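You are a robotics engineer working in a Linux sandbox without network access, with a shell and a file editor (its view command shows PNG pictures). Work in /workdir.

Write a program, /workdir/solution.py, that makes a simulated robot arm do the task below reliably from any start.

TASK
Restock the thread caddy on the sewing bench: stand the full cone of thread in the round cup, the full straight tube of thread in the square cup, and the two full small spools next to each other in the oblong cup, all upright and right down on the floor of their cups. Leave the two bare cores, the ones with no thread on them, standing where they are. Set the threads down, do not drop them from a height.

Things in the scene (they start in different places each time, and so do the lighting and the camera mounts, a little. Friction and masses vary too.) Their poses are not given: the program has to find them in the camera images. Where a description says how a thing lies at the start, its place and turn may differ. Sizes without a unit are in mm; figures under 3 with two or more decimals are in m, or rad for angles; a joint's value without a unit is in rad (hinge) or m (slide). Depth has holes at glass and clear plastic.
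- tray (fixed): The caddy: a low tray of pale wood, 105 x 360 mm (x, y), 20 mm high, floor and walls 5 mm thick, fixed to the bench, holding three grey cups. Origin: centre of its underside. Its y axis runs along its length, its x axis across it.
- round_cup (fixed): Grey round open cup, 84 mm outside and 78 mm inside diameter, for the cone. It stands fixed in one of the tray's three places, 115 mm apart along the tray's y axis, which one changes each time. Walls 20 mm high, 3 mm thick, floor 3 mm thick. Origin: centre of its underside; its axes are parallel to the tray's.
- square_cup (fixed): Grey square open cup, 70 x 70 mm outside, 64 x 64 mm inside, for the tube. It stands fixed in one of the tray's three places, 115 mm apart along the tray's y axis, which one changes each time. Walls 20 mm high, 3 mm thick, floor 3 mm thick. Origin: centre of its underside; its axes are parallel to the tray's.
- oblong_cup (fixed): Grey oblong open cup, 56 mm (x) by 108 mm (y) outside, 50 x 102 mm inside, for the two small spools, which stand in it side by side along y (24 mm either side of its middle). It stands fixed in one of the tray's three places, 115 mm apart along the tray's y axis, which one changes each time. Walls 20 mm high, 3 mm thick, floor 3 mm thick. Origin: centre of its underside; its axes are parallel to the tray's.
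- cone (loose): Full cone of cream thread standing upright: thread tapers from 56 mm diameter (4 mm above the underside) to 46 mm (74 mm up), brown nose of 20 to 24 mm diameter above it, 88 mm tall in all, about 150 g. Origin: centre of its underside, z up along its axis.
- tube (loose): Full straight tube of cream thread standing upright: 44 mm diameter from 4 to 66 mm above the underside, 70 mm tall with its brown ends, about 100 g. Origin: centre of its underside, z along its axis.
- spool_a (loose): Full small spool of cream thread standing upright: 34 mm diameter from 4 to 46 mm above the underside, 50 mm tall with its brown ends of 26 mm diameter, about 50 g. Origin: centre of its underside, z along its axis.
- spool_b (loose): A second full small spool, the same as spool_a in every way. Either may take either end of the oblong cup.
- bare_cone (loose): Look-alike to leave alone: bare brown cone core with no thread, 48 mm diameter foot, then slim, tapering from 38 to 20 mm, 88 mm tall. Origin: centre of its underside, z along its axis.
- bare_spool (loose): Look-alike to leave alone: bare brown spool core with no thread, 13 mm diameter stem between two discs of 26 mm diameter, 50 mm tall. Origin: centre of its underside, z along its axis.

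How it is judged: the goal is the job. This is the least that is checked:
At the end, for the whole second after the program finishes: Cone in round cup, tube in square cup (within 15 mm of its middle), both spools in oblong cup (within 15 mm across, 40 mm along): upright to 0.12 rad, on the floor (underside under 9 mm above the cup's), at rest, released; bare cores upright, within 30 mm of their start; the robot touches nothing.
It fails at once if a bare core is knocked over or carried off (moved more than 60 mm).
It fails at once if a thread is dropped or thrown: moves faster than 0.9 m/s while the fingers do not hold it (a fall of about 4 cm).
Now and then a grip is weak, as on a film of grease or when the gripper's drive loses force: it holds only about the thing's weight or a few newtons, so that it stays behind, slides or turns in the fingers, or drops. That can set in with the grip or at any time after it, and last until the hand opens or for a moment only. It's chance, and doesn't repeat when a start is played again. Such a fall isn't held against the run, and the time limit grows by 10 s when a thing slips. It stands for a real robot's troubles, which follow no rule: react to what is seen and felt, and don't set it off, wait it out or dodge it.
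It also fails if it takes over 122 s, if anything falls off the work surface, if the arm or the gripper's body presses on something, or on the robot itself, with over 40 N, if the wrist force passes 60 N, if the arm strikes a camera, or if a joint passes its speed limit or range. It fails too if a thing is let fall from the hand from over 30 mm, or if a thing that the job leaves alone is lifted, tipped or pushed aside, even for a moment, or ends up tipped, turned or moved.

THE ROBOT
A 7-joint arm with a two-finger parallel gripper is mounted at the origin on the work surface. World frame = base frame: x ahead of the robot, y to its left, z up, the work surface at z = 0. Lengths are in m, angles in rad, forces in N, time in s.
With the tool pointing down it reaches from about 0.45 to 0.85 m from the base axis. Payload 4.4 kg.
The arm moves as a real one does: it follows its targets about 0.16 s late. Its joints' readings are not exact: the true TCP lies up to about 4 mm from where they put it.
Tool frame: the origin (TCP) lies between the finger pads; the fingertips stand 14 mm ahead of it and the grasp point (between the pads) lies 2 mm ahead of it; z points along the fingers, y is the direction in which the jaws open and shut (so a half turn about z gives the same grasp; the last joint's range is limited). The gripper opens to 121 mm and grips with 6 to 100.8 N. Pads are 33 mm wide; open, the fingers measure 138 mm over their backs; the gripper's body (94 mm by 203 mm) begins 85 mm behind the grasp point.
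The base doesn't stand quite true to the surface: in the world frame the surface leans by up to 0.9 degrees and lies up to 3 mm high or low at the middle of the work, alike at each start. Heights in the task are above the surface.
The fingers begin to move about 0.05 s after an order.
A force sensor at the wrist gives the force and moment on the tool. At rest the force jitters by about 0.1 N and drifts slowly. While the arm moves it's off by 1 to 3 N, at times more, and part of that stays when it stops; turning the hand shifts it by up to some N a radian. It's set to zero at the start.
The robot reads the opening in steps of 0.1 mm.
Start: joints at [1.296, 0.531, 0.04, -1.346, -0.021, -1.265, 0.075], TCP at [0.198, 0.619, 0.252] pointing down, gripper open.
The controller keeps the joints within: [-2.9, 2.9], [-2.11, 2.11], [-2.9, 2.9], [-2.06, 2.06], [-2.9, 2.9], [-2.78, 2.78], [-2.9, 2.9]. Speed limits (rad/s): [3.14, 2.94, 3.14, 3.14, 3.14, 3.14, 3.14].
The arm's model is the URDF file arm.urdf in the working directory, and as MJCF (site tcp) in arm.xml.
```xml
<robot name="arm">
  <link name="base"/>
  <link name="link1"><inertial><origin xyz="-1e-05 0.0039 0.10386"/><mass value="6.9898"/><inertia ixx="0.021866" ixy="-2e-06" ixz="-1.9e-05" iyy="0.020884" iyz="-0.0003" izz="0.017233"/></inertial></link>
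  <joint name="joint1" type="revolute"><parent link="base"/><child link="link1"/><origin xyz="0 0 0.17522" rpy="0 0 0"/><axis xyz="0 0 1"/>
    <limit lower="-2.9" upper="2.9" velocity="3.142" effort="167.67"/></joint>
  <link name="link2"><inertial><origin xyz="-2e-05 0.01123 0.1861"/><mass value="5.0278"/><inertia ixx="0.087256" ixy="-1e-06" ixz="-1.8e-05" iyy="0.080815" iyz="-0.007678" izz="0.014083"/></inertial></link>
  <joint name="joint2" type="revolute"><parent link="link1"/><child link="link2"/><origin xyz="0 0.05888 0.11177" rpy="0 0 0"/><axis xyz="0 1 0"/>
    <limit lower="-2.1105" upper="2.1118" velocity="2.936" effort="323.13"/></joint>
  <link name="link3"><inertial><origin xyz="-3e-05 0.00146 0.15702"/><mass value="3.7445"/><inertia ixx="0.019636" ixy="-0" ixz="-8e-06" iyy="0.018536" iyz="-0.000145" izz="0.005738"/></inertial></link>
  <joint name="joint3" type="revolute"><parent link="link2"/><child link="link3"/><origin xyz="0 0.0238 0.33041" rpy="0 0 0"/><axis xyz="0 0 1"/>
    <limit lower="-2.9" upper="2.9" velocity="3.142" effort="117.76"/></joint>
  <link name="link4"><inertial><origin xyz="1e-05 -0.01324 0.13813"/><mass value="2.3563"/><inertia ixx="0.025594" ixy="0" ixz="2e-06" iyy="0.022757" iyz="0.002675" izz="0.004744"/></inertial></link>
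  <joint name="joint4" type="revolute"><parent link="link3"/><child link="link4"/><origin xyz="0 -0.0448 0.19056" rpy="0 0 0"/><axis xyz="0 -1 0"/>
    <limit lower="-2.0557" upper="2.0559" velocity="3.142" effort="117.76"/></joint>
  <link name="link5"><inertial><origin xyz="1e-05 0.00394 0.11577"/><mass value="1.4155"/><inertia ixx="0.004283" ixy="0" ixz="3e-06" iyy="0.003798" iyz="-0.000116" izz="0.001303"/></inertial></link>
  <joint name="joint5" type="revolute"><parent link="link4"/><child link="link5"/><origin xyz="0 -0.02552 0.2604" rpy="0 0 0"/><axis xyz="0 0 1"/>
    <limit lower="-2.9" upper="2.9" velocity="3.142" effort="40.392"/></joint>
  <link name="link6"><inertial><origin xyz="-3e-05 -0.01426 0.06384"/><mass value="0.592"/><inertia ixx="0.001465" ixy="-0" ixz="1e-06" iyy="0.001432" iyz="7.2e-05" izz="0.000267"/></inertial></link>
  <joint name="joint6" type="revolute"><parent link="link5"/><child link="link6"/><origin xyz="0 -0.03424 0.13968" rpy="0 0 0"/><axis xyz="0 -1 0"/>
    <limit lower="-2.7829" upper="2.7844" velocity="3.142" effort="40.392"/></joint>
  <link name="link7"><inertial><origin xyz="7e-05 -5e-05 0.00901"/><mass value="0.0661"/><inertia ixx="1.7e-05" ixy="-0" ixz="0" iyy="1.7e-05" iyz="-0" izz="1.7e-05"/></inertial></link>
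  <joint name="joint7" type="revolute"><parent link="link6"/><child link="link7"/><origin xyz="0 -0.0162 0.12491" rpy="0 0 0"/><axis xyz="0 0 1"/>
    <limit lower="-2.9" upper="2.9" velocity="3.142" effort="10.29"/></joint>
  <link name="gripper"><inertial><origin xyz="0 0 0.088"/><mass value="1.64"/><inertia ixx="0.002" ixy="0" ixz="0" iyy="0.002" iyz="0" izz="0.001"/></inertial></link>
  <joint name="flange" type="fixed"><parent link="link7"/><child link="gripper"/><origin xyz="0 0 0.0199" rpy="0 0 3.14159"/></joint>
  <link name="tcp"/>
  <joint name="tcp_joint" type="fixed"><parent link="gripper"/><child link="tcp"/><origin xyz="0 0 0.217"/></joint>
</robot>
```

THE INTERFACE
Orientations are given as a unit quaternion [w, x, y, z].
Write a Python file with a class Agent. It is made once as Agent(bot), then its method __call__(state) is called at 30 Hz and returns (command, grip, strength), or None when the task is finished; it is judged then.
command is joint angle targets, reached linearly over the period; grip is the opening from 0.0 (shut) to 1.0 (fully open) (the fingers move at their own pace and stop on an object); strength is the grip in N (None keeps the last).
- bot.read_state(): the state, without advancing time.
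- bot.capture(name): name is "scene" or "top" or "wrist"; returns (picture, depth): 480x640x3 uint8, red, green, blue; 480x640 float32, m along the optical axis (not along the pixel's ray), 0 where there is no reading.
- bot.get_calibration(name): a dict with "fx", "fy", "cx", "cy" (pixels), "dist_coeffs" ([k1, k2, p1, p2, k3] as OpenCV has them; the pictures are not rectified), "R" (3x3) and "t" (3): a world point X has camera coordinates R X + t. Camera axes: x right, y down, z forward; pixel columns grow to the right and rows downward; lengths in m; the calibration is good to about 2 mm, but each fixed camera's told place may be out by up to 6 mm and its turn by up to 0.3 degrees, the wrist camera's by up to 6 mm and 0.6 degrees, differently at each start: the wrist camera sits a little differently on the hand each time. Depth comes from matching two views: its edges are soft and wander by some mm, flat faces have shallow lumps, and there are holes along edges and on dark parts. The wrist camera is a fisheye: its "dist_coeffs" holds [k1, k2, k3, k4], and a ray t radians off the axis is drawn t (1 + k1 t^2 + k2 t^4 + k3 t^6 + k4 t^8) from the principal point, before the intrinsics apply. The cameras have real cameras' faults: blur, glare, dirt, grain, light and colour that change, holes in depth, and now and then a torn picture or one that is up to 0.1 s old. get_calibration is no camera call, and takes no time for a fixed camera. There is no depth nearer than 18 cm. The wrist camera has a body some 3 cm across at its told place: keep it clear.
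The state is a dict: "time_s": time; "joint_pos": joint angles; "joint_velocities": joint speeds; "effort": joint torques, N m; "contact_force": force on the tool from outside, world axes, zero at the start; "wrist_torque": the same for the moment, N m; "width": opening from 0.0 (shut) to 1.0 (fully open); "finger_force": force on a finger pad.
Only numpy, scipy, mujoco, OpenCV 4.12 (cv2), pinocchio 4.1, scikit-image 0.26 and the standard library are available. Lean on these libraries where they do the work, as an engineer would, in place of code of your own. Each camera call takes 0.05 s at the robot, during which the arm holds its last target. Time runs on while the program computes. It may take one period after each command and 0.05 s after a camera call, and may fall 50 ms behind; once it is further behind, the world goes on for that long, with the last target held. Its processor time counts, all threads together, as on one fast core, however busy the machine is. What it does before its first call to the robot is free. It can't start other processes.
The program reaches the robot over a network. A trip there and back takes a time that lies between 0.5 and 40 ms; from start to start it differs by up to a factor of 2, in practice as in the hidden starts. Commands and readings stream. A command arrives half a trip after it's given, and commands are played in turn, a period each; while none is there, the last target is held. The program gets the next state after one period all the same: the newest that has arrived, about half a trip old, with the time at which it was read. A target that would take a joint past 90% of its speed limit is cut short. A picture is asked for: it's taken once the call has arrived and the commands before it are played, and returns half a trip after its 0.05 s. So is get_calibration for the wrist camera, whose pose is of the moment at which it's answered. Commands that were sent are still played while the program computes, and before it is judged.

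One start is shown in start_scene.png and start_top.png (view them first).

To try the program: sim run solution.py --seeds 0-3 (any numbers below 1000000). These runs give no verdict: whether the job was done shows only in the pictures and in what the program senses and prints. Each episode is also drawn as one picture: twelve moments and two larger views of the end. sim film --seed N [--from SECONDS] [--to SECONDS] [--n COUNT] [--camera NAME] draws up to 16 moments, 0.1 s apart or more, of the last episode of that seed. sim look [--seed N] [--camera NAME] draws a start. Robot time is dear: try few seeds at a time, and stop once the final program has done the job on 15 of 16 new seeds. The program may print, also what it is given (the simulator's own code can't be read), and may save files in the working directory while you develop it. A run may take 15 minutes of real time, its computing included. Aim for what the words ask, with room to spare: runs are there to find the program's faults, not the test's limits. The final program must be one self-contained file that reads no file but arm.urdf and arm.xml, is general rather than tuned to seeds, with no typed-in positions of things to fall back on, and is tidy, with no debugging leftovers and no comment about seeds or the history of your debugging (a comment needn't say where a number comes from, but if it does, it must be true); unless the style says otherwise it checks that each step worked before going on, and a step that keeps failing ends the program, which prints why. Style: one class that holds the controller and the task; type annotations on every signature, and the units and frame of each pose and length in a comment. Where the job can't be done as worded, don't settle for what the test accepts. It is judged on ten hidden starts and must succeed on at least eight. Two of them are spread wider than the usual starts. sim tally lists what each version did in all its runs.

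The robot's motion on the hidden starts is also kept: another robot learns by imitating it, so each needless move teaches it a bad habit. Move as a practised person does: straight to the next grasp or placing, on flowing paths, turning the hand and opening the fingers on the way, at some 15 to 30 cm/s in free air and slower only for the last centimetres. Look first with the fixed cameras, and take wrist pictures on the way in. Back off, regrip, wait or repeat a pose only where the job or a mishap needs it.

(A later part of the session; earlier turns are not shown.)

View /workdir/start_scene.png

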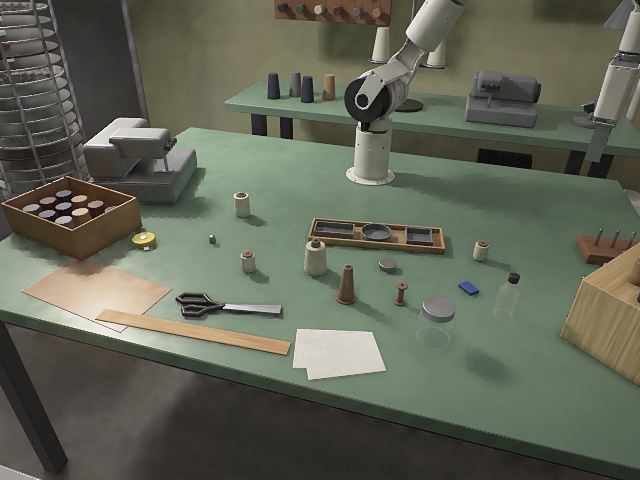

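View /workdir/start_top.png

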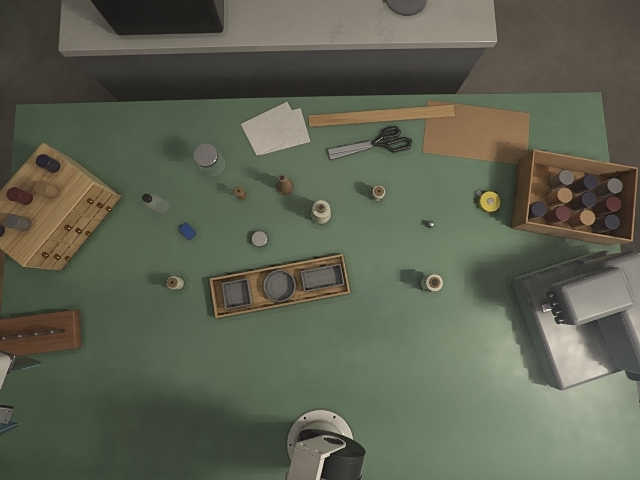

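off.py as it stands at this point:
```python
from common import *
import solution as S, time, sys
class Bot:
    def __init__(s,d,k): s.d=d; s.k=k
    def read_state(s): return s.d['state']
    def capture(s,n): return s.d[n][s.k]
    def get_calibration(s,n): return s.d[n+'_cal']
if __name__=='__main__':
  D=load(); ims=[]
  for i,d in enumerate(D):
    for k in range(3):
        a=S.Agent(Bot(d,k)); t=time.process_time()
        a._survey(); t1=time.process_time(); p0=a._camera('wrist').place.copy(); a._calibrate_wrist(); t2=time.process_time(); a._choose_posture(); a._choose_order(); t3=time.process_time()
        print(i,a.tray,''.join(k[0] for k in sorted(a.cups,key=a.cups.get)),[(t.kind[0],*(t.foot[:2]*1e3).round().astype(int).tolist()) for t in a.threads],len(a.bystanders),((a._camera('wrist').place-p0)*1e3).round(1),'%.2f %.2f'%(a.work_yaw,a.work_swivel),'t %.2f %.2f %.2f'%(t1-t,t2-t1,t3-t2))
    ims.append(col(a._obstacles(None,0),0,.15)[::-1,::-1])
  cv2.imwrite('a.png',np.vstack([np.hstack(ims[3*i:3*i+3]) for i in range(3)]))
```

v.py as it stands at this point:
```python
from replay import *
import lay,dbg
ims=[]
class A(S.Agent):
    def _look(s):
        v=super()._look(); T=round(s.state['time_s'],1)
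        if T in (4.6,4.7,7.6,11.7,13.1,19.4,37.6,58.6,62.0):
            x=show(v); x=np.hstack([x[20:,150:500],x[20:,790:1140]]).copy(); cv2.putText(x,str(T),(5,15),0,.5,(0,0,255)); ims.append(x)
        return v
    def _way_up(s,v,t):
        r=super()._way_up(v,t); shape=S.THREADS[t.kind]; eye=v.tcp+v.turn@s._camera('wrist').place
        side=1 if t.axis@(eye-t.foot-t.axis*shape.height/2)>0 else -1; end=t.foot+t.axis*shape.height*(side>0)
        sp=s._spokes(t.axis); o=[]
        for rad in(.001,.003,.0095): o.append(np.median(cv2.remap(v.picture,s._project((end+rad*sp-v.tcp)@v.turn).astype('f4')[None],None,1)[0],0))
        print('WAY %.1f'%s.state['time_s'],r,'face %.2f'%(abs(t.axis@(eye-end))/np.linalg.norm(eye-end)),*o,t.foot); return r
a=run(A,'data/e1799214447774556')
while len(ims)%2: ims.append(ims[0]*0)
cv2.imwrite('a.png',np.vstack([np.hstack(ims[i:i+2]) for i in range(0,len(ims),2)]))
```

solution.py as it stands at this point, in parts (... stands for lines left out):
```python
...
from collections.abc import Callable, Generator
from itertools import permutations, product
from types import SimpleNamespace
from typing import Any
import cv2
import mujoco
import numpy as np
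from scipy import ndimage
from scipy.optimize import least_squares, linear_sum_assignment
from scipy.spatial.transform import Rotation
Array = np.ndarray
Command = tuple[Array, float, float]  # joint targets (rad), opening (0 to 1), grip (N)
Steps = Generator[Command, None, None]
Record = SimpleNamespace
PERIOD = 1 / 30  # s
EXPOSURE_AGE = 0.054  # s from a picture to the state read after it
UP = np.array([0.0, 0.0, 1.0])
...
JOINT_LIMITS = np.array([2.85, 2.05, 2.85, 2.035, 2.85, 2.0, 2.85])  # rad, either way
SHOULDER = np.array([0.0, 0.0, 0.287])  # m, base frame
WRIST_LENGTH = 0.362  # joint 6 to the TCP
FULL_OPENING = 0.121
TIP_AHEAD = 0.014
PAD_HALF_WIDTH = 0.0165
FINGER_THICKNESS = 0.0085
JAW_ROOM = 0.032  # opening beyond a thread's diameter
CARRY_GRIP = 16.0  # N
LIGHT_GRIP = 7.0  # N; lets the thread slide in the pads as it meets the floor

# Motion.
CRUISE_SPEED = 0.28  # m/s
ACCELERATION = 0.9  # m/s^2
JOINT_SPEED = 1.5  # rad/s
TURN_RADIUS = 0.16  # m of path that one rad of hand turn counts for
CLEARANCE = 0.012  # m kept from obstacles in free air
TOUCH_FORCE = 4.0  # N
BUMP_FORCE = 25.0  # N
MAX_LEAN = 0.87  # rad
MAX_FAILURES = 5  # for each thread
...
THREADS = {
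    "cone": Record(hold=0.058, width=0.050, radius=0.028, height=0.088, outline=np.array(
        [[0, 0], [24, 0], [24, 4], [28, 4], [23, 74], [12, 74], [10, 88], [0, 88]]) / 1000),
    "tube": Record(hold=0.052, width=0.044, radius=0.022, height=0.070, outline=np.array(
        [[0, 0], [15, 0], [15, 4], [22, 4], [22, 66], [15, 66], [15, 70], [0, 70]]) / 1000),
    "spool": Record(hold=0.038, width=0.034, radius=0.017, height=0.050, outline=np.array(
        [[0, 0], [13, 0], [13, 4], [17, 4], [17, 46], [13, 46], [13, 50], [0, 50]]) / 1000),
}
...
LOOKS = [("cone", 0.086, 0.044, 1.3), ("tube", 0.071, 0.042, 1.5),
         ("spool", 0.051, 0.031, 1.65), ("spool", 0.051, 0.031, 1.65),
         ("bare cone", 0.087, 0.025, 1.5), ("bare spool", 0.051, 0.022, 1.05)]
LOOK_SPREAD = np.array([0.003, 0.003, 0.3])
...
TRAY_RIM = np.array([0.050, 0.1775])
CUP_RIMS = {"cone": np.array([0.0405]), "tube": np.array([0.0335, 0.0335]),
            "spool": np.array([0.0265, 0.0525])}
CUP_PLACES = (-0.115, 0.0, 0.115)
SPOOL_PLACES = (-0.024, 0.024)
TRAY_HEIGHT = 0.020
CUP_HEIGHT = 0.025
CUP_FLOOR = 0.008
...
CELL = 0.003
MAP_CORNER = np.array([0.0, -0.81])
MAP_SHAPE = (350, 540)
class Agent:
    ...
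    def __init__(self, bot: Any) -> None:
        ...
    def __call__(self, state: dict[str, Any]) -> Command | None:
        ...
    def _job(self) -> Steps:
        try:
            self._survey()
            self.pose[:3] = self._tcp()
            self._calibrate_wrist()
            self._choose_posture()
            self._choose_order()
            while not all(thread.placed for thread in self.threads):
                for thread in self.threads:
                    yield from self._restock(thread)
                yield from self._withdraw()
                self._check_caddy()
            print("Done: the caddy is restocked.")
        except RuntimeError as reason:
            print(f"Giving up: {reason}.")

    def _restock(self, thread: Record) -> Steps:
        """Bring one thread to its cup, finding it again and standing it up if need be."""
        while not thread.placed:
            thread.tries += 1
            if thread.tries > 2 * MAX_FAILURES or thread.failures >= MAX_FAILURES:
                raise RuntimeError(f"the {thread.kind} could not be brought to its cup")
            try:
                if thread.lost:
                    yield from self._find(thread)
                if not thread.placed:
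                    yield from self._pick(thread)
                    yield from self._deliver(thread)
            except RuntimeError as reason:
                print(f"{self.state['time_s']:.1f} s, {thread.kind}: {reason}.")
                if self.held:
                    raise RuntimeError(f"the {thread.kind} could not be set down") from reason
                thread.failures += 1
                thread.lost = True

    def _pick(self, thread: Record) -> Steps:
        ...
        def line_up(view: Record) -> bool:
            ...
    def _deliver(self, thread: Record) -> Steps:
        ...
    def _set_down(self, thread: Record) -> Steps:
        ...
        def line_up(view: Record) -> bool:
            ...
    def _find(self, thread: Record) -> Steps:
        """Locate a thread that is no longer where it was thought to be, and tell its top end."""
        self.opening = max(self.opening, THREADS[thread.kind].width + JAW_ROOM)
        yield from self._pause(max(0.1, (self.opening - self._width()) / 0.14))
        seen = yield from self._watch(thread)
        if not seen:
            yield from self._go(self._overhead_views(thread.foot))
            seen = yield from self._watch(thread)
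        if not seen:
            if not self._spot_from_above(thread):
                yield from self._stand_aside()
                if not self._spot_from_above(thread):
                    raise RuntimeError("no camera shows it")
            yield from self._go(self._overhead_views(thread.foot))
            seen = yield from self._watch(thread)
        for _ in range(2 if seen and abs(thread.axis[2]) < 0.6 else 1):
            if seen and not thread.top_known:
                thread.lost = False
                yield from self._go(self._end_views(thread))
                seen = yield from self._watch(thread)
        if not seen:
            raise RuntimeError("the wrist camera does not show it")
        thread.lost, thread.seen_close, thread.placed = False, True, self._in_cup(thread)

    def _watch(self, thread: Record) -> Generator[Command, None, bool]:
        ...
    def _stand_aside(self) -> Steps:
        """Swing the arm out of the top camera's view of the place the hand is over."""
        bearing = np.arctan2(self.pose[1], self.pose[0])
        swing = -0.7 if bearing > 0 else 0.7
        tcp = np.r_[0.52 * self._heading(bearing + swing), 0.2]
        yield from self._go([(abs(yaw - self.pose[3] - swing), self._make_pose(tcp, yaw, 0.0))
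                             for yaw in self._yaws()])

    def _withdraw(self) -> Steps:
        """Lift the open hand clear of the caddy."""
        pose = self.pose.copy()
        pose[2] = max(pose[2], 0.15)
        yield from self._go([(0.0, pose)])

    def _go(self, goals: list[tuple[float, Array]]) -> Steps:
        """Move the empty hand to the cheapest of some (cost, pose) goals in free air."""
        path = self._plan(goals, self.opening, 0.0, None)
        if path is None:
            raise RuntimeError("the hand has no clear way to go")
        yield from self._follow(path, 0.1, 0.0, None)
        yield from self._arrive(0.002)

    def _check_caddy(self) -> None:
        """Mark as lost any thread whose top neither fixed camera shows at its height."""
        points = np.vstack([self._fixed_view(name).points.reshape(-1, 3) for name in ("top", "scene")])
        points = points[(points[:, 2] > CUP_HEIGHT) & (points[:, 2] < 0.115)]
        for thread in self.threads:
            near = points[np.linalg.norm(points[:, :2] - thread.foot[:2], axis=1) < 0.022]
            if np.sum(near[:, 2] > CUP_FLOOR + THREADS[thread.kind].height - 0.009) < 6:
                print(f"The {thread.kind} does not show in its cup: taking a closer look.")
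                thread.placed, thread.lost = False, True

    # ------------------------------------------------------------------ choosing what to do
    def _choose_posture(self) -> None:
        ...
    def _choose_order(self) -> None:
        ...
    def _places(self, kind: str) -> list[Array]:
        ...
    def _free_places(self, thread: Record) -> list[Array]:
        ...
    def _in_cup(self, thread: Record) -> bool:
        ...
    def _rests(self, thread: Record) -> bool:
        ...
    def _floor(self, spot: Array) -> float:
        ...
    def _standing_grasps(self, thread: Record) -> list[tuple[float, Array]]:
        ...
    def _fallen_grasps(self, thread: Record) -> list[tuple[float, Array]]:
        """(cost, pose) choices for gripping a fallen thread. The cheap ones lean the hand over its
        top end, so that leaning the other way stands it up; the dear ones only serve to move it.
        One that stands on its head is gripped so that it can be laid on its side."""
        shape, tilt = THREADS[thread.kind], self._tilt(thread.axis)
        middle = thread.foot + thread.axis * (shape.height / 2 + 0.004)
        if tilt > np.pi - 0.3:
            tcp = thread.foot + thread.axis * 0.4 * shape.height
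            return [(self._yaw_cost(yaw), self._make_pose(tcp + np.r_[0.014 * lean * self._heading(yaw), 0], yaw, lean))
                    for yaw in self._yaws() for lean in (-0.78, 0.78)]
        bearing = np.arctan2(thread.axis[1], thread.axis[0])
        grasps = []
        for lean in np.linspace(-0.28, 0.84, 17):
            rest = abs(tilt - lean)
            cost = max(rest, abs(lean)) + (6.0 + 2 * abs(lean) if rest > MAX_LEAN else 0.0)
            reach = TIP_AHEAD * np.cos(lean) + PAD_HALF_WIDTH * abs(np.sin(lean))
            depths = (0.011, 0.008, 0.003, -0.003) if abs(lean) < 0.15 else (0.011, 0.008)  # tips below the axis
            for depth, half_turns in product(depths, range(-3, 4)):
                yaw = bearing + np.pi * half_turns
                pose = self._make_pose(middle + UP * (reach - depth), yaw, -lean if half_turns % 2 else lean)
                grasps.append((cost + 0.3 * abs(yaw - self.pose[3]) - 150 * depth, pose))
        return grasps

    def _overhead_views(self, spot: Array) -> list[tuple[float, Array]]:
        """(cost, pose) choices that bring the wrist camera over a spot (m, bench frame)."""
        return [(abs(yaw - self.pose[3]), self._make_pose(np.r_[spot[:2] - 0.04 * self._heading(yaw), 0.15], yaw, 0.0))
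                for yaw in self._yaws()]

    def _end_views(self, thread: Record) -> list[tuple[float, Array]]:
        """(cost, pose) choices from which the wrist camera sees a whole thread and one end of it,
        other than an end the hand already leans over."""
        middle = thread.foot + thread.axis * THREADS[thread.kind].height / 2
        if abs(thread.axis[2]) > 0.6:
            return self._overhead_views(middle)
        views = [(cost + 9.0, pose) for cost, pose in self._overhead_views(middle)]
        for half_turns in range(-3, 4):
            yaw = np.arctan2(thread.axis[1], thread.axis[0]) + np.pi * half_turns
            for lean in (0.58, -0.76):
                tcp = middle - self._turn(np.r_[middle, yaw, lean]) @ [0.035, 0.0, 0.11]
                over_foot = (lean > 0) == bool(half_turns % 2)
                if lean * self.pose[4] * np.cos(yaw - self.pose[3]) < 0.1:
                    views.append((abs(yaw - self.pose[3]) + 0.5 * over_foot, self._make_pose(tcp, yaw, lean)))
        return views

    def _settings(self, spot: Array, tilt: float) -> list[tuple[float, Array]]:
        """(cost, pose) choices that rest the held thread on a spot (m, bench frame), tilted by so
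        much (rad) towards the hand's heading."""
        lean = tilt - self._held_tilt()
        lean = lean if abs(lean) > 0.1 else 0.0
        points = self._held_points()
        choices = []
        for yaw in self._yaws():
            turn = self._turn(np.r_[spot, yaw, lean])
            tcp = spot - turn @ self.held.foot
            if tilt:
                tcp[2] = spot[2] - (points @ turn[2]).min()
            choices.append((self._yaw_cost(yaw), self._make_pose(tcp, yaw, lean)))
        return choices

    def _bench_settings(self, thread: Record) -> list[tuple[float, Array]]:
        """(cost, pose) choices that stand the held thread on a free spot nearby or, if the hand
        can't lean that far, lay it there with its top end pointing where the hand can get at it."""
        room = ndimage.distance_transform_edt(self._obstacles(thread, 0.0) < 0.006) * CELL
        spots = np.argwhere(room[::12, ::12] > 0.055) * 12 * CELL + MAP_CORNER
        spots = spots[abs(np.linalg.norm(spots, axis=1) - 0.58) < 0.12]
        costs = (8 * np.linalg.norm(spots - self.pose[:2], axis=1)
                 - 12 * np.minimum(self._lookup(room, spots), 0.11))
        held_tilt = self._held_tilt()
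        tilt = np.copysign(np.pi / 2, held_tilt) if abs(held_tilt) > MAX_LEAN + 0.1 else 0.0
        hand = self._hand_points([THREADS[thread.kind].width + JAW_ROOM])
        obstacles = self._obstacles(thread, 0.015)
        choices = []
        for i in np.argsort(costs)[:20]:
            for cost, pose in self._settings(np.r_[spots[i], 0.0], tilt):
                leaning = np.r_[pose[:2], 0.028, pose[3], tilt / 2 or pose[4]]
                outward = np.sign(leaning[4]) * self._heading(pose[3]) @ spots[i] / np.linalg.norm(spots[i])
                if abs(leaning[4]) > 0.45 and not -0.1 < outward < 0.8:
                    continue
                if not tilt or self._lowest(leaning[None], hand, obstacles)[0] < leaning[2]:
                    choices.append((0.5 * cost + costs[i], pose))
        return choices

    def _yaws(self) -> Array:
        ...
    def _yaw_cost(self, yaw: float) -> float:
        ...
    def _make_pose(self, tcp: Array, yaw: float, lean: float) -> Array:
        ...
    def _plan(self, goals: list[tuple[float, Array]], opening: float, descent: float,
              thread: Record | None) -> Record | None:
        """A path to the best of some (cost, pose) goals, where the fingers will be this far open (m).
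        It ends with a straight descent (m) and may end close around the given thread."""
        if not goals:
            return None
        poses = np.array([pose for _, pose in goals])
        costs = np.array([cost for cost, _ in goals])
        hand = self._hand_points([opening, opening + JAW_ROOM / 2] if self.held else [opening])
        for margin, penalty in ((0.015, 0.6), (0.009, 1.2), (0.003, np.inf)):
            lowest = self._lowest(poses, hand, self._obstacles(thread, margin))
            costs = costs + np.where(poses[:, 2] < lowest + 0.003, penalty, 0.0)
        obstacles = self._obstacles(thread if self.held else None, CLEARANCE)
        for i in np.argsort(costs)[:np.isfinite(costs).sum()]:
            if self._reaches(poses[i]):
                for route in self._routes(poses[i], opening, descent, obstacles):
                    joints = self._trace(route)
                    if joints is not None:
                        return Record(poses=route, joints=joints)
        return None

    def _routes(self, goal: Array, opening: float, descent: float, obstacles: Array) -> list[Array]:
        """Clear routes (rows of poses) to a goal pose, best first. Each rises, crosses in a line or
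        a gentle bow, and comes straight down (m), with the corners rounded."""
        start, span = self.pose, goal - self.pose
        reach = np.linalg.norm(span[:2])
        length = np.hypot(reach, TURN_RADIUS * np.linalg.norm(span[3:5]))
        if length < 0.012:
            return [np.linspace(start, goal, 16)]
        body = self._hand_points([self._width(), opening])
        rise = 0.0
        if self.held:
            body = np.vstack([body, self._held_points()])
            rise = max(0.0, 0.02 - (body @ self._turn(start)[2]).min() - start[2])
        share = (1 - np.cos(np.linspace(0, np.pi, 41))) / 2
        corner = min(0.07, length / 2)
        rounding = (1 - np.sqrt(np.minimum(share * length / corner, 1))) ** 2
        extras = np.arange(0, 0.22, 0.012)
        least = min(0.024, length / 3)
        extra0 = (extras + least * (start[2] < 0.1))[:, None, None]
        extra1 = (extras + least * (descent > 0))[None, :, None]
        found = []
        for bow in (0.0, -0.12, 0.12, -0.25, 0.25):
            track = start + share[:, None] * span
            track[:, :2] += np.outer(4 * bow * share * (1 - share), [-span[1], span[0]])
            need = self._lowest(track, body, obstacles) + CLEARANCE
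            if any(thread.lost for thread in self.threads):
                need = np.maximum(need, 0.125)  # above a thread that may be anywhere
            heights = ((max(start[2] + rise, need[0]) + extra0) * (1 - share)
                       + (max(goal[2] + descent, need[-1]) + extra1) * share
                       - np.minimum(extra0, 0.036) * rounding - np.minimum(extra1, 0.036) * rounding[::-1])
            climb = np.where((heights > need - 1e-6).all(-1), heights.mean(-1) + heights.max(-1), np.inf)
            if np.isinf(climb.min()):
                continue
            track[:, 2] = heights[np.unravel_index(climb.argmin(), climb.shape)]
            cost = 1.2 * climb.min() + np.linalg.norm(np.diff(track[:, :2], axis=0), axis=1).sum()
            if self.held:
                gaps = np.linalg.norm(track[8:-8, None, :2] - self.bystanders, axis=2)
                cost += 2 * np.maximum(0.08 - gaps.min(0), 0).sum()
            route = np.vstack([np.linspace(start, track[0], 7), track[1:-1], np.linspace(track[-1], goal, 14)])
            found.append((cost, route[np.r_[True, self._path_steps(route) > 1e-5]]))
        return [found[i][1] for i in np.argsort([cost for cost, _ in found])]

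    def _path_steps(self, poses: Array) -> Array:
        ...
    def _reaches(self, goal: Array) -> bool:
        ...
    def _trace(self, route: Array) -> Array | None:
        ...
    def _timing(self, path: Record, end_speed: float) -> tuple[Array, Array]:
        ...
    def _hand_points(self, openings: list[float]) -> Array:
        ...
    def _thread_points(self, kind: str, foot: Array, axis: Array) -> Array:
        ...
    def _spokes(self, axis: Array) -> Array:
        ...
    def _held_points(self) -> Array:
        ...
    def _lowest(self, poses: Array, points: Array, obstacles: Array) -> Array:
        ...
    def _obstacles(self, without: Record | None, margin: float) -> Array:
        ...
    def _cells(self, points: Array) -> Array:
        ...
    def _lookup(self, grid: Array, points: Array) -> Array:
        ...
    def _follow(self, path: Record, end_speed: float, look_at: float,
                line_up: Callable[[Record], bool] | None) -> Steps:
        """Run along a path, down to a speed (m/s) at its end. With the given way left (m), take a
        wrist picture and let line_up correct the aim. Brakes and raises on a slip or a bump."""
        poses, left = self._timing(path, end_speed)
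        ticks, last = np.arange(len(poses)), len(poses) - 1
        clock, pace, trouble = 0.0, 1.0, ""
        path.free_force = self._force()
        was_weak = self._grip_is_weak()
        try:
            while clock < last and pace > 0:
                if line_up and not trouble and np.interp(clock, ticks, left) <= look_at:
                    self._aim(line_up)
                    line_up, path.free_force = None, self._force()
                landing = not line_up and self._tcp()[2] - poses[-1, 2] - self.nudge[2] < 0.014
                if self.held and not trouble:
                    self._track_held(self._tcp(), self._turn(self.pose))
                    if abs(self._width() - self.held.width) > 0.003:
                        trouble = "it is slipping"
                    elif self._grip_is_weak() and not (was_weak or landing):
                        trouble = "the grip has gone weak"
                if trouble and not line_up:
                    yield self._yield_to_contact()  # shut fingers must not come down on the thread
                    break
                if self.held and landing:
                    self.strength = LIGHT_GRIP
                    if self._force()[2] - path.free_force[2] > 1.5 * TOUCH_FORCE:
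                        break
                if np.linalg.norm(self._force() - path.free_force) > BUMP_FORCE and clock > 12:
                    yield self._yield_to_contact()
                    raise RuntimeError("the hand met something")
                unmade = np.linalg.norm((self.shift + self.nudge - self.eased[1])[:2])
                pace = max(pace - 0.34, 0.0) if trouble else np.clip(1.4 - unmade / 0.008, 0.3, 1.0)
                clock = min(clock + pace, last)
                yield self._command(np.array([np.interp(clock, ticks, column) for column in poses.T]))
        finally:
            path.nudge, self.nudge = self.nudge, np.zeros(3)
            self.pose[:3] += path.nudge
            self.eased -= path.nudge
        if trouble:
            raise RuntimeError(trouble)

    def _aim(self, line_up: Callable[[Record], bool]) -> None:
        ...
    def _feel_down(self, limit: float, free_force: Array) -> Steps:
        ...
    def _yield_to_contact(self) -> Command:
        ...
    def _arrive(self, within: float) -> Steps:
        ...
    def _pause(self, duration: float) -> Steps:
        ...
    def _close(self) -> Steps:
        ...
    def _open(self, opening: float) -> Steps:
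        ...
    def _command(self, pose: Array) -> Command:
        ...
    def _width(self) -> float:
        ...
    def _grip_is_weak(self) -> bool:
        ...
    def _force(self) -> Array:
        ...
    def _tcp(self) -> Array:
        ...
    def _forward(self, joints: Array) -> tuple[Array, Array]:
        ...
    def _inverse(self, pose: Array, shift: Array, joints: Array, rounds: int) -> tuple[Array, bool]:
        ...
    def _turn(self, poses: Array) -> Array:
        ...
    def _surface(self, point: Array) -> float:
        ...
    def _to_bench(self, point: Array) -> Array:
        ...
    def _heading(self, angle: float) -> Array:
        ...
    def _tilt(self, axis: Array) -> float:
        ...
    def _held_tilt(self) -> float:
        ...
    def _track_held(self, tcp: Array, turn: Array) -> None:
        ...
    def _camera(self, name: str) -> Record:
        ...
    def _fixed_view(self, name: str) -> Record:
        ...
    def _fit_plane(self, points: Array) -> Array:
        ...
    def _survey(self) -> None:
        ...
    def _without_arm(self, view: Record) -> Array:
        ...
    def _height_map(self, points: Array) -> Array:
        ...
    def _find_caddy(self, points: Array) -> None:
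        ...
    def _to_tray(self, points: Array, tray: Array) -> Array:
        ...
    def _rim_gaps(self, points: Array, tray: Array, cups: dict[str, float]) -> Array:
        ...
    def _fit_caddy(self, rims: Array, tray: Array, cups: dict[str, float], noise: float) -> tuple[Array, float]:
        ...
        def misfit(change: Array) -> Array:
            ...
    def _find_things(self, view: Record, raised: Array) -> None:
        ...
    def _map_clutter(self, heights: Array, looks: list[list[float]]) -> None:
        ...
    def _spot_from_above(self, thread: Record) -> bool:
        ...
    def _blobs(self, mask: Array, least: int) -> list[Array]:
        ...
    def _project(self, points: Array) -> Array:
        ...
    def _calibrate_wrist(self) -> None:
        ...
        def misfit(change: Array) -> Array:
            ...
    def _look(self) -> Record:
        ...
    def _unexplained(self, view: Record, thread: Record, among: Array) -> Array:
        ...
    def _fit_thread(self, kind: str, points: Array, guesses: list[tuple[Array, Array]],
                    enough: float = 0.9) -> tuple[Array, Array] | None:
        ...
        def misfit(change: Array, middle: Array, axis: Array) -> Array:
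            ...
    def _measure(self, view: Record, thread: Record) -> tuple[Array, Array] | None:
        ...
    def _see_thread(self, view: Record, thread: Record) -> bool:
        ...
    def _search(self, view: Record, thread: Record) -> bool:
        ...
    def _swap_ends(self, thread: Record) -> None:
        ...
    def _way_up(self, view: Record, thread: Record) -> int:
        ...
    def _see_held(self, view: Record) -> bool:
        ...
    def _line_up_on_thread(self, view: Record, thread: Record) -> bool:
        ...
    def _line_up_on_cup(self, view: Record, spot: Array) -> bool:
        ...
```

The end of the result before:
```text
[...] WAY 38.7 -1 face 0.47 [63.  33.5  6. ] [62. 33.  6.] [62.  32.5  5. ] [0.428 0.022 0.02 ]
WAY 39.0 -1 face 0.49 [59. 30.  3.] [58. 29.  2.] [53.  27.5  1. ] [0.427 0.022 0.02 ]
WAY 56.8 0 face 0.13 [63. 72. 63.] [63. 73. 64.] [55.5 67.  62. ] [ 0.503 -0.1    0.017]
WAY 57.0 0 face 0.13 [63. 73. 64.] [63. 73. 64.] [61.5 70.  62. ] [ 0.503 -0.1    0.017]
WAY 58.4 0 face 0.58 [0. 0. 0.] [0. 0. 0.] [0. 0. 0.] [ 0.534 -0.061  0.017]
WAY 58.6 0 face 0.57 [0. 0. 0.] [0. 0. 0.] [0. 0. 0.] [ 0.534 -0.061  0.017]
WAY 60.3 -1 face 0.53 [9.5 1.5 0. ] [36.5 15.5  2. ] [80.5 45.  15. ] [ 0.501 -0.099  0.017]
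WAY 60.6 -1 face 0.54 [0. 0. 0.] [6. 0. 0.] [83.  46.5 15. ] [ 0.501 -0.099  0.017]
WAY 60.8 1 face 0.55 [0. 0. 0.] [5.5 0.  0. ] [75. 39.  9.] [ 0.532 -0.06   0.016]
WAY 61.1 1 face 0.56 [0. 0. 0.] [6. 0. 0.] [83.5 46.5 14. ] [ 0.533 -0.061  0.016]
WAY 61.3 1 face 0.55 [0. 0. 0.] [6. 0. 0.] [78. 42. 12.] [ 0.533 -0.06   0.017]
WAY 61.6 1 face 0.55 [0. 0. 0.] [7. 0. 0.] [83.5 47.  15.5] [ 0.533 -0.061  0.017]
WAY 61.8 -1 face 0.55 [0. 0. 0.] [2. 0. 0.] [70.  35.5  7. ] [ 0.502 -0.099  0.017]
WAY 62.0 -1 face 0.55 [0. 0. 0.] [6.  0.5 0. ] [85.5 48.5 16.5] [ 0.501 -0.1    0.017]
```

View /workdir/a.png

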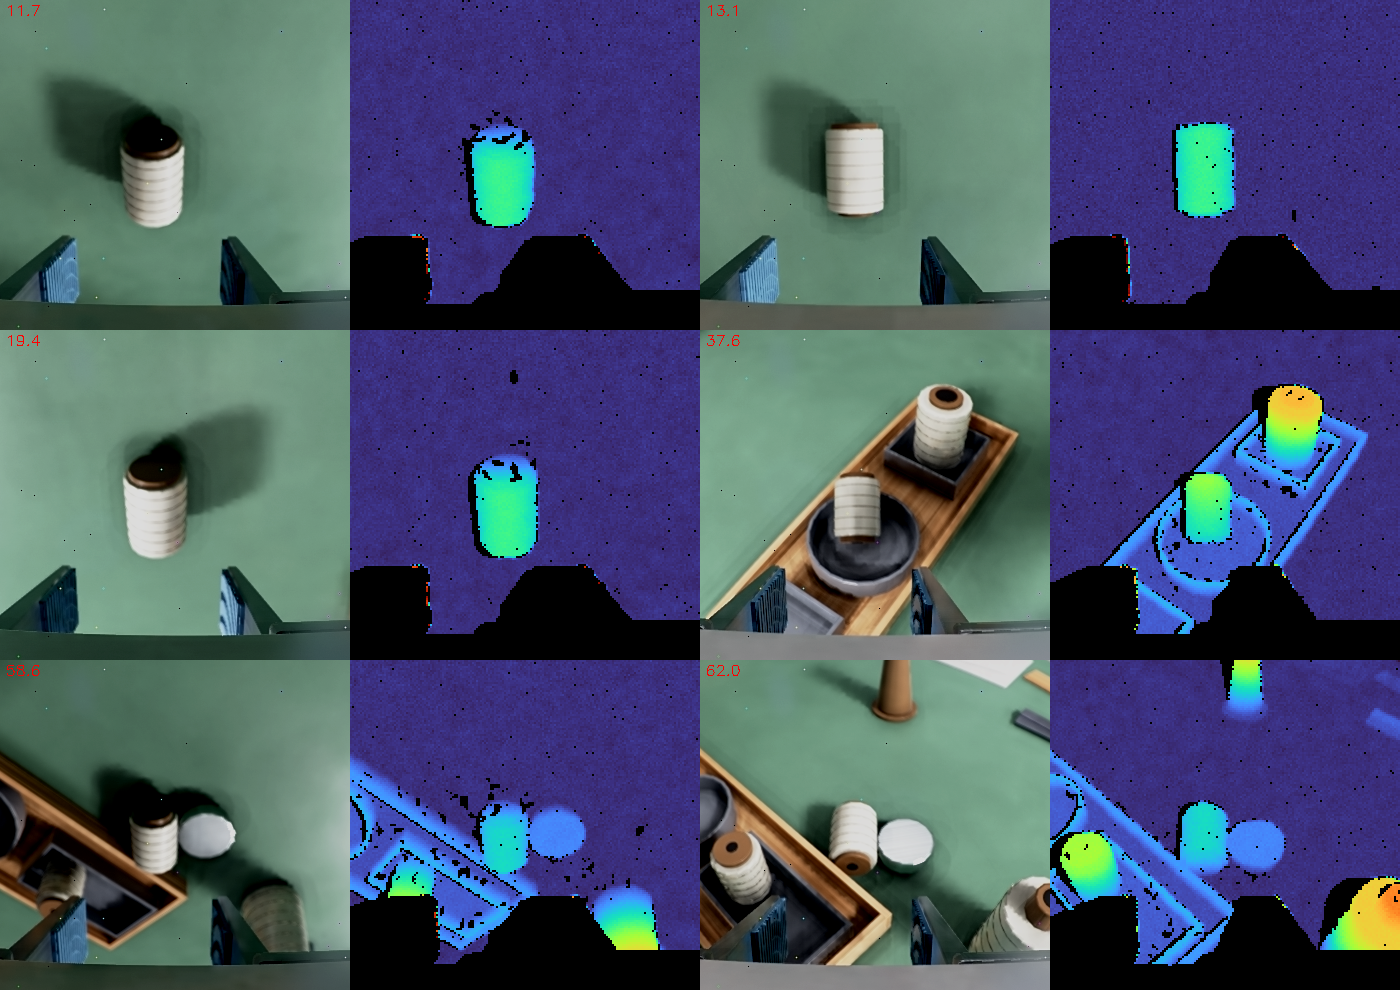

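```bash
cd /workdir; python - <<'E'
s=open('solution.py').read()
def rep(a,b):
    global s
    assert s.count(a)==1,(s.count(a),a); s=s.replace(a,b)
def block(a,b,new):
    global s
    i=s.index(a); j=s.index(b,i); s=s[:i]+new+s[j:]
block("            while not all(thread.placed","            print(\"Done",'''            yield from self._restock_all()
            if not self._caddy_looks_full():
                yield from self._restock_all()
''')
rep('''    def _restock(self''','''    def _restock_all(self) -> Steps:
        """Restock every thread not yet in place, then lift the open hand clear of the caddy."""
        for thread in self.threads:
            yield from self._restock(thread)
        pose = self.pose.copy()
        pose[2] = max(pose[2], 0.15)
        yield from self._go([(0.0, pose)])

    def _restock(self''')
block("    def _withdraw","    def _go(","")
rep('''    def _check_caddy(self) -> None:
        """Mark as lost any thread whose top neither fixed camera shows at its height."""''','''    def _caddy_looks_full(self) -> bool:
        """Whether a fixed camera shows each thread's top at its height. Any other is marked lost."""''')
rep('''                thread.placed, thread.lost = False, True
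''','''                thread.placed, thread.lost = False, True
        return all(thread.placed for thread in self.threads)
''')
block("        for _ in range(2 if seen and abs","        if not seen:\n            raise RuntimeError(\"the wrist camera does not show it",'''        for first in (True, False):
            if seen and not thread.top_known:
                thread.lost = False
                path = self._plan(self._end_views(thread, first), self.opening, 0.0, None)
                if path:
                    yield from self._travel(path)
                    seen = yield from self._watch(thread)
''')
rep('''            raise RuntimeError("the hand has no clear way to go")
''','''            raise RuntimeError("the hand has no clear way to go")
        yield from self._travel(path)

    def _travel(self, path: Record) -> Steps:
        """Run along a path in free air and come to rest."""
''')
block("    def _end_views","    def _settings",'''    def _end_views(self, thread: Record, first: bool) -> list[tuple[float, Array]]:
        """(cost, pose) choices from which the wrist camera sees a whole thread and one end of it.
        An end may lie in black shadow, so a second look is at the other end."""
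        middle = thread.foot + thread.axis * THREADS[thread.kind].height / 2
        views = [(cost + 9.0, pose) for cost, pose in self._overhead_views(middle)] if first else []
        if abs(thread.axis[2]) > 0.6:
            return views
        for half_turns, lean in product(range(-3, 4), (0.58, -0.76)):
            yaw = np.arctan2(thread.axis[1], thread.axis[0]) + np.pi * half_turns
            end = np.sign(lean) * (-1) ** half_turns  # 1 over the top, -1 over the foot
            if end * thread.axis[2] > -0.2 and (first or lean * self.pose[4] * np.cos(yaw - self.pose[3]) < -0.1):
                tcp = middle - self._turn(np.r_[middle, yaw, lean]) @ [0.035, 0.0, 0.11]
                views.append((abs(yaw - self.pose[3]) - 0.25 * end, self._make_pose(tcp, yaw, lean)))
        return views

''')
rep("(0.011, 0.008, 0.003, -0.003) if abs(lean) < 0.15 else (0.011, 0.008)  # tips below the axis","FALLEN_GRIP_DEPTHS if abs(lean) < 0.1 else FALLEN_GRIP_DEPTHS[:2]")
rep("LIGHT_GRIP = 7.0","FALLEN_GRIP_DEPTHS = (0.011, 0.008, 0.003, -0.002, -0.005, -0.0075)  # fingertips below a fallen thread's axis\nLIGHT_GRIP = 7.0")
rep('''            lowest = self._lowest(poses, hand, self._obstacles(thread, margin))
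''','''            obstacles = self._obstacles(thread, margin)
            if not self.held:  # small things are taller than depth shows them
                obstacles += (margin - 0.003) * (obstacles > 0)
            lowest = self._lowest(poses, hand, obstacles)
''')
rep('''            return [np.linspace(start, goal, 16)]
''','''            caught = self.held and span[2] < -0.008 and start[2] < 0.004 + self._lowest(
                start[None], self._held_points(), self._obstacles(self.held.thread, CELL))[0]
            if not caught:
                return [np.linspace(start, goal, 16)]
            free = start + [0, 0, 0.015, 0, 0, 0]  # off the rim it has come down on
            return [np.vstack([np.linspace(start, free, 6)[:-1], np.linspace(free, goal, 16)])]
''')
rep('''                if trouble and not line_up:
                    yield self._yield_to_contact()  # shut fingers must not come down on the thread
                    break
''','''                if trouble and np.interp(clock + 2, ticks, poses[:, 2]) < self._tcp()[2] - self.nudge[2] - 0.003:
                    yield self._yield_to_contact()  # shut fingers must not come down on the thread
                    break
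''')
rep('''        held_tilt = self._held_tilt()
''','''        held_tilt = self._held_tilt()
        if abs(held_tilt) < 0.2 and self._lookup(room, thread.foot) > THREADS[thread.kind].radius + 0.012:
            spots, costs = np.vstack([thread.foot[:2], spots]), np.r_[-2.0, costs]  # straight down
''')
open('solution.py','w').write(s)
E
cat > fuzz.py <<'E'
from off import *
import collections
D=load(); rng=np.random.default_rng(int(sys.argv[1])); res=collections.Counter(); stats=[]
base=S.Agent(Bot(D[0],0)); base._survey(); side=base.clutter.copy(); print('tallest',[side[60:,a:b].max() for a,b in((0,110),(430,540))]); side[:,270-160:270+170]=0
for n in range(int(sys.argv[2])):
    a=S.Agent(Bot(D[0],0)); a.tray=np.array([rng.uniform(.38,.66),rng.uniform(-.13,.13),rng.uniform(-.5,.5)]); a.cups=dict(zip(S.CUP_RIMS,rng.permutation(S.CUP_PLACES)))
    pts=[]
    while len(pts)<8:
        p=np.array([rng.uniform(.28,.78),rng.uniform(-.45,.46)])
        if .42<np.hypot(*p)<.8 and (abs(a._to_tray(p[None],a.tray))[0]-S.TRAY_RIM).max()>.042 and all(np.linalg.norm(p-q)>.068 for q in pts): pts.append(p)
    a.threads=[S.Record(kind=k,foot=np.r_[p,0],axis=S.UP,placed=False,lost=False) for k,p in zip(['cone','tube','spool','spool'],pts)]
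    a.bystanders=np.array(pts[4:]); a._map_clutter(side.copy(),[[.087,.025,0],[.051,.022,0],[.11,.023,0],[.087,.062,0]]); a._choose_posture(); a._choose_order(); W=[.121]; a._width=lambda:W[0]; a.state=dict(a.state)
    T=0; ok='ok'; worst=0; tilt=0; top=0; turn=0; js=0
    def go(p,v):
        global T,worst,tilt,top,turn,js
        poses,_=a._timing(p,v); T+=len(poses)/30; turn+=abs(poses[-1,3]-poses[0,3])
        for q in poses:
            j=a.joints; a._command(q); x,R=a._forward(a.joints); worst=max(worst,np.linalg.norm(x-q[:3])); js=max(js,abs(a.joints-j).max()*30)
        tilt=max(tilt,np.arccos(-R[2,2]))
        if a.held: top=max(top,poses[:,2].max())
    for t in a.threads:
        sh=S.THREADS[t.kind]; p=a._plan(a._standing_grasps(t),sh.width+.032,sh.height-sh.hold+.014,t)
        if p is None: ok='nopick'; print(n,ok,t.kind,t.foot,a.tray); break
        go(p,.04); W[0]=sh.width; R=a._turn(a.pose); a.held=S.Record(thread=t,foot=(t.foot-a.pose[:3])@R,axis=t.axis@R)
        spot=a._free_places(t)[0]; p=a._plan(a._settings(spot,0.),W[0],.027,t)
        if p is None: ok='noplace'; print(n,ok,t.kind,t.foot,spot,a.tray,a.work_yaw); break
        go(p,.016); t.foot=spot; t.placed=True; a.held=None; W[0]+=.016
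        if t.kind=='spool' and abs(np.sin(a.pose[3]-a.tray[2]-np.pi/2))>.55: print(n,'spool yaw off',a.pose[3]-a.tray[2]-np.pi/2,a.tray)
    res[ok]+=1; stats.append([T,worst*1e3,tilt,top,turn,js])
print(res); print('T, track mm, tilt, carry top, turn, joint speed\n',np.percentile(stats,[50,90,100],axis=0))
E
export OMP_NUM_THREADS=1 OPENBLAS_NUM_THREADS=1; python fuzz.py 0 200
```

```text
tallest [np.float32(0.2040659), np.float32(0.19739833)]
6 nopick cone [ 0.3168 -0.386   0.    ] [0.5122 0.1073 0.2659]
46 noplace spool [0.4824 0.389  0.    ] [ 0.3283 -0.0821  0.008 ] [ 0.3934  0.0406 -0.4881] 1.2621156408705867
62 nopick spool [ 0.3035 -0.3612  0.    ] [0.5823 0.1022 0.3072]
64 noplace spool [ 0.7135 -0.3276  0.    ] [ 0.3443 -0.0411  0.008 ] [ 0.3947  0.0885 -0.3711] 1.2621156408705867
74 nopick cone [ 0.2971 -0.408   0.    ] [ 0.5791  0.0045 -0.3361]
76 noplace tube [ 0.4625 -0.1451  0.    ] [0.3379 0.0084 0.008 ] [ 0.3888  0.1115 -0.458 ] 1.2621156408705867
101 nopick spool [ 0.741  -0.0695  0.    ] [ 0.3833  0.0562 -0.2963]
131 spool yaw off 0.6256097985759479 [ 0.4018  0.0908 -0.4107]
131 noplace spool [0.6789 0.3688 0.    ] [ 0.3463 -0.0367  0.008 ] [ 0.4018  0.0908 -0.4107] 1.2621156408705867
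148 nopick cone [ 0.3163 -0.4224  0.    ] [ 0.5224  0.0878 -0.4706]
Counter({'ok': 191, 'nopick': 5, 'noplace': 4})
T, track mm, tilt, carry top, turn, joint speed
 [[17.0667  0.0012  0.      0.1226  0.5024  1.0582]
 [19.08    0.0243  0.0009  0.1539  2.1124  1.5558]
 [22.6     1.1159  0.0585  0.1757  4.6808  2.1   ]]
/workdir/fuzz.py:19: RuntimeWarning: invalid value encountered in arccos
  tilt=max(tilt,np.arccos(-R[2,2]))
```

```bash
cd /workdir; sed -e "s/if p is None: ok='nopick';/if p is None: dbgp(a,t); ok='nopick';/" -e "s/^D=load();/def dbgp(a,t):\n    g=a._standing_grasps(t); P=np.array([p for _,p in g]); h=a._hand_points([S.THREADS[t.kind].width+.032]); o=a._obstacles(t,.003); low=a._lowest(P,h,o); print(' z',P[0,2],'low',low[:24].round(3),'reach',[int(a._reaches(p)) for p in P],'pose',a.pose,a.bystanders.ravel())\nD=load();/" fuzz.py > v.py; export OMP_NUM_THREADS=1 OPENBLAS_NUM_THREADS=1; python v.py 0 150 2>/dev/null| grep -B1 nopick; cat > v2.py <<'E'
from off import *
D=load(); a=S.Agent(Bot(D[0],0)); a._survey(); im=cv2.resize(col(a.clutter,0,.22)[::-1,::-1][150:,330:],None,fx=4,fy=4,interpolation=0)
for x,y in((.3168,-.386),(.354,-.365),(.2971,-.408)): c=a._cells(np.array([x,y])); cv2.circle(im,(int((539-c[1]-330)*4),int((349-c[0]-150)*4)),30,(255,255,255))
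cv2.imwrite('a.png',im)
E
python v2.py
```

View /workdir/a.png

```text
 z 0.058 low [0.014 0.014 0.014 0.014 0.014 0.014 0.014 0.014 0.014 0.014 0.014 0.014 0.014 0.014 0.014 0.014 0.014 0.014 0.014 0.014 0.014 0.014 0.014 0.014] reach [0, 0, 0, 0, 0, 0, 0, 0, 0, 0, 0, 0, 0, 0, 0, 0, 0, 0, 0, 0, 0, 0, 0, 0, 0, 0, 0, 0, 0, 0, 0, 0, 0, 0, 0, 0, 0] pose [0.1974 0.619  0.2522 1.2621 0.     0.0404] [ 0.5244  0.4497  0.3715  0.4263  0.6805 -0.0121  0.6076  0.3815]
6 nopick cone [ 0.3168 -0.386   0.    ] [0.5122 0.1073 0.2659]
--
 z 0.038 low [0.014 0.014 0.014 0.014 0.014 0.014 0.014 0.014 0.014 0.014 0.014 0.014 0.014 0.014 0.014 0.014 0.014 0.014 0.014 0.014 0.014 0.014 0.014 0.014] reach [0, 0, 0, 0, 0, 0, 0, 0, 0, 0, 0, 0, 0, 0, 0, 0, 0, 0, 0, 0, 0, 0, 0, 0, 0, 0, 0, 0, 0, 0, 0, 0, 0, 0, 0, 0, 0] pose [0.1974 0.619  0.2522 1.2621 0.     0.0404] [ 0.4201  0.3212  0.4928 -0.2006  0.5475 -0.1495  0.434  -0.2696]
62 nopick spool [ 0.3035 -0.3612  0.    ] [0.5823 0.1022 0.3072]
--
 z 0.058 low [0.014 0.014 0.014 0.014 0.014 0.014 0.014 0.014 0.014 0.014 0.014 0.014 0.014 0.014 0.014 0.014 0.014 0.014 0.014 0.014 0.014 0.014 0.014 0.014] reach [0, 0, 0, 0, 0, 0, 0, 0, 0, 0, 0, 0, 0, 0, 0, 0, 0, 0, 0, 0, 0, 0, 0, 0, 0, 0, 0, 0, 0, 0, 0, 0, 0, 0, 0, 0, 0] pose [0.1974 0.619  0.2522 1.2621 0.     0.0404] [ 0.5833  0.3105  0.7399  0.0265  0.37    0.326   0.6943 -0.2262]
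74 nopick cone [ 0.2971 -0.408   0.    ] [ 0.5791  0.0045 -0.3361]
--
 z 0.038 low [0.014 0.014 0.014 0.014 0.014 0.014 0.014 0.014 0.014 0.014 0.014 0.014 0.014 0.014 0.014 0.014 0.014 0.014 0.014 0.014 0.014 0.014 0.014 0.014] reach [1, 1, 1, 1, 1, 1, 1, 1, 1, 1, 1, 1, 1, 1, 1, 1, 1, 1, 1, 1, 1, 1, 1, 1, 1, 1, 1, 1, 0, 0, 0, 0, 0, 0, 0, 0, 0] pose [ 0.3567 -0.0308  0.046   1.5239  0.     -1.45  ] [ 0.5045 -0.4416  0.5087  0.0133  0.5576  0.4179  0.493   0.3026]
101 nopick spool [ 0.741  -0.0695  0.    ] [ 0.3833  0.0562 -0.2963]
--
 z 0.058 low [0.014 0.014 0.014 0.014 0.014 0.014 0.014 0.014 0.014 0.014 0.014 0.014 0.014 0.014 0.014 0.014 0.014 0.014 0.014 0.014 0.014 0.014 0.014 0.014] reach [0, 0, 0, 0, 0, 0, 0, 0, 0, 0, 0, 0, 0, 0, 0, 0, 0, 0, 0, 0, 0, 0, 0, 0, 0, 0, 0, 0, 0, 0, 0, 0, 0, 0, 0, 0, 0] pose [0.1974 0.619  0.2522 1.2621 0.     0.0404] [ 0.4872 -0.35    0.6815  0.1395  0.7627  0.0849  0.6902 -0.0268]
148 nopick cone [ 0.3163 -0.4224  0.    ] [ 0.5224  0.0878 -0.4706]
Counter({'ok': 141, 'nopick': 5, 'noplace': 4})
```

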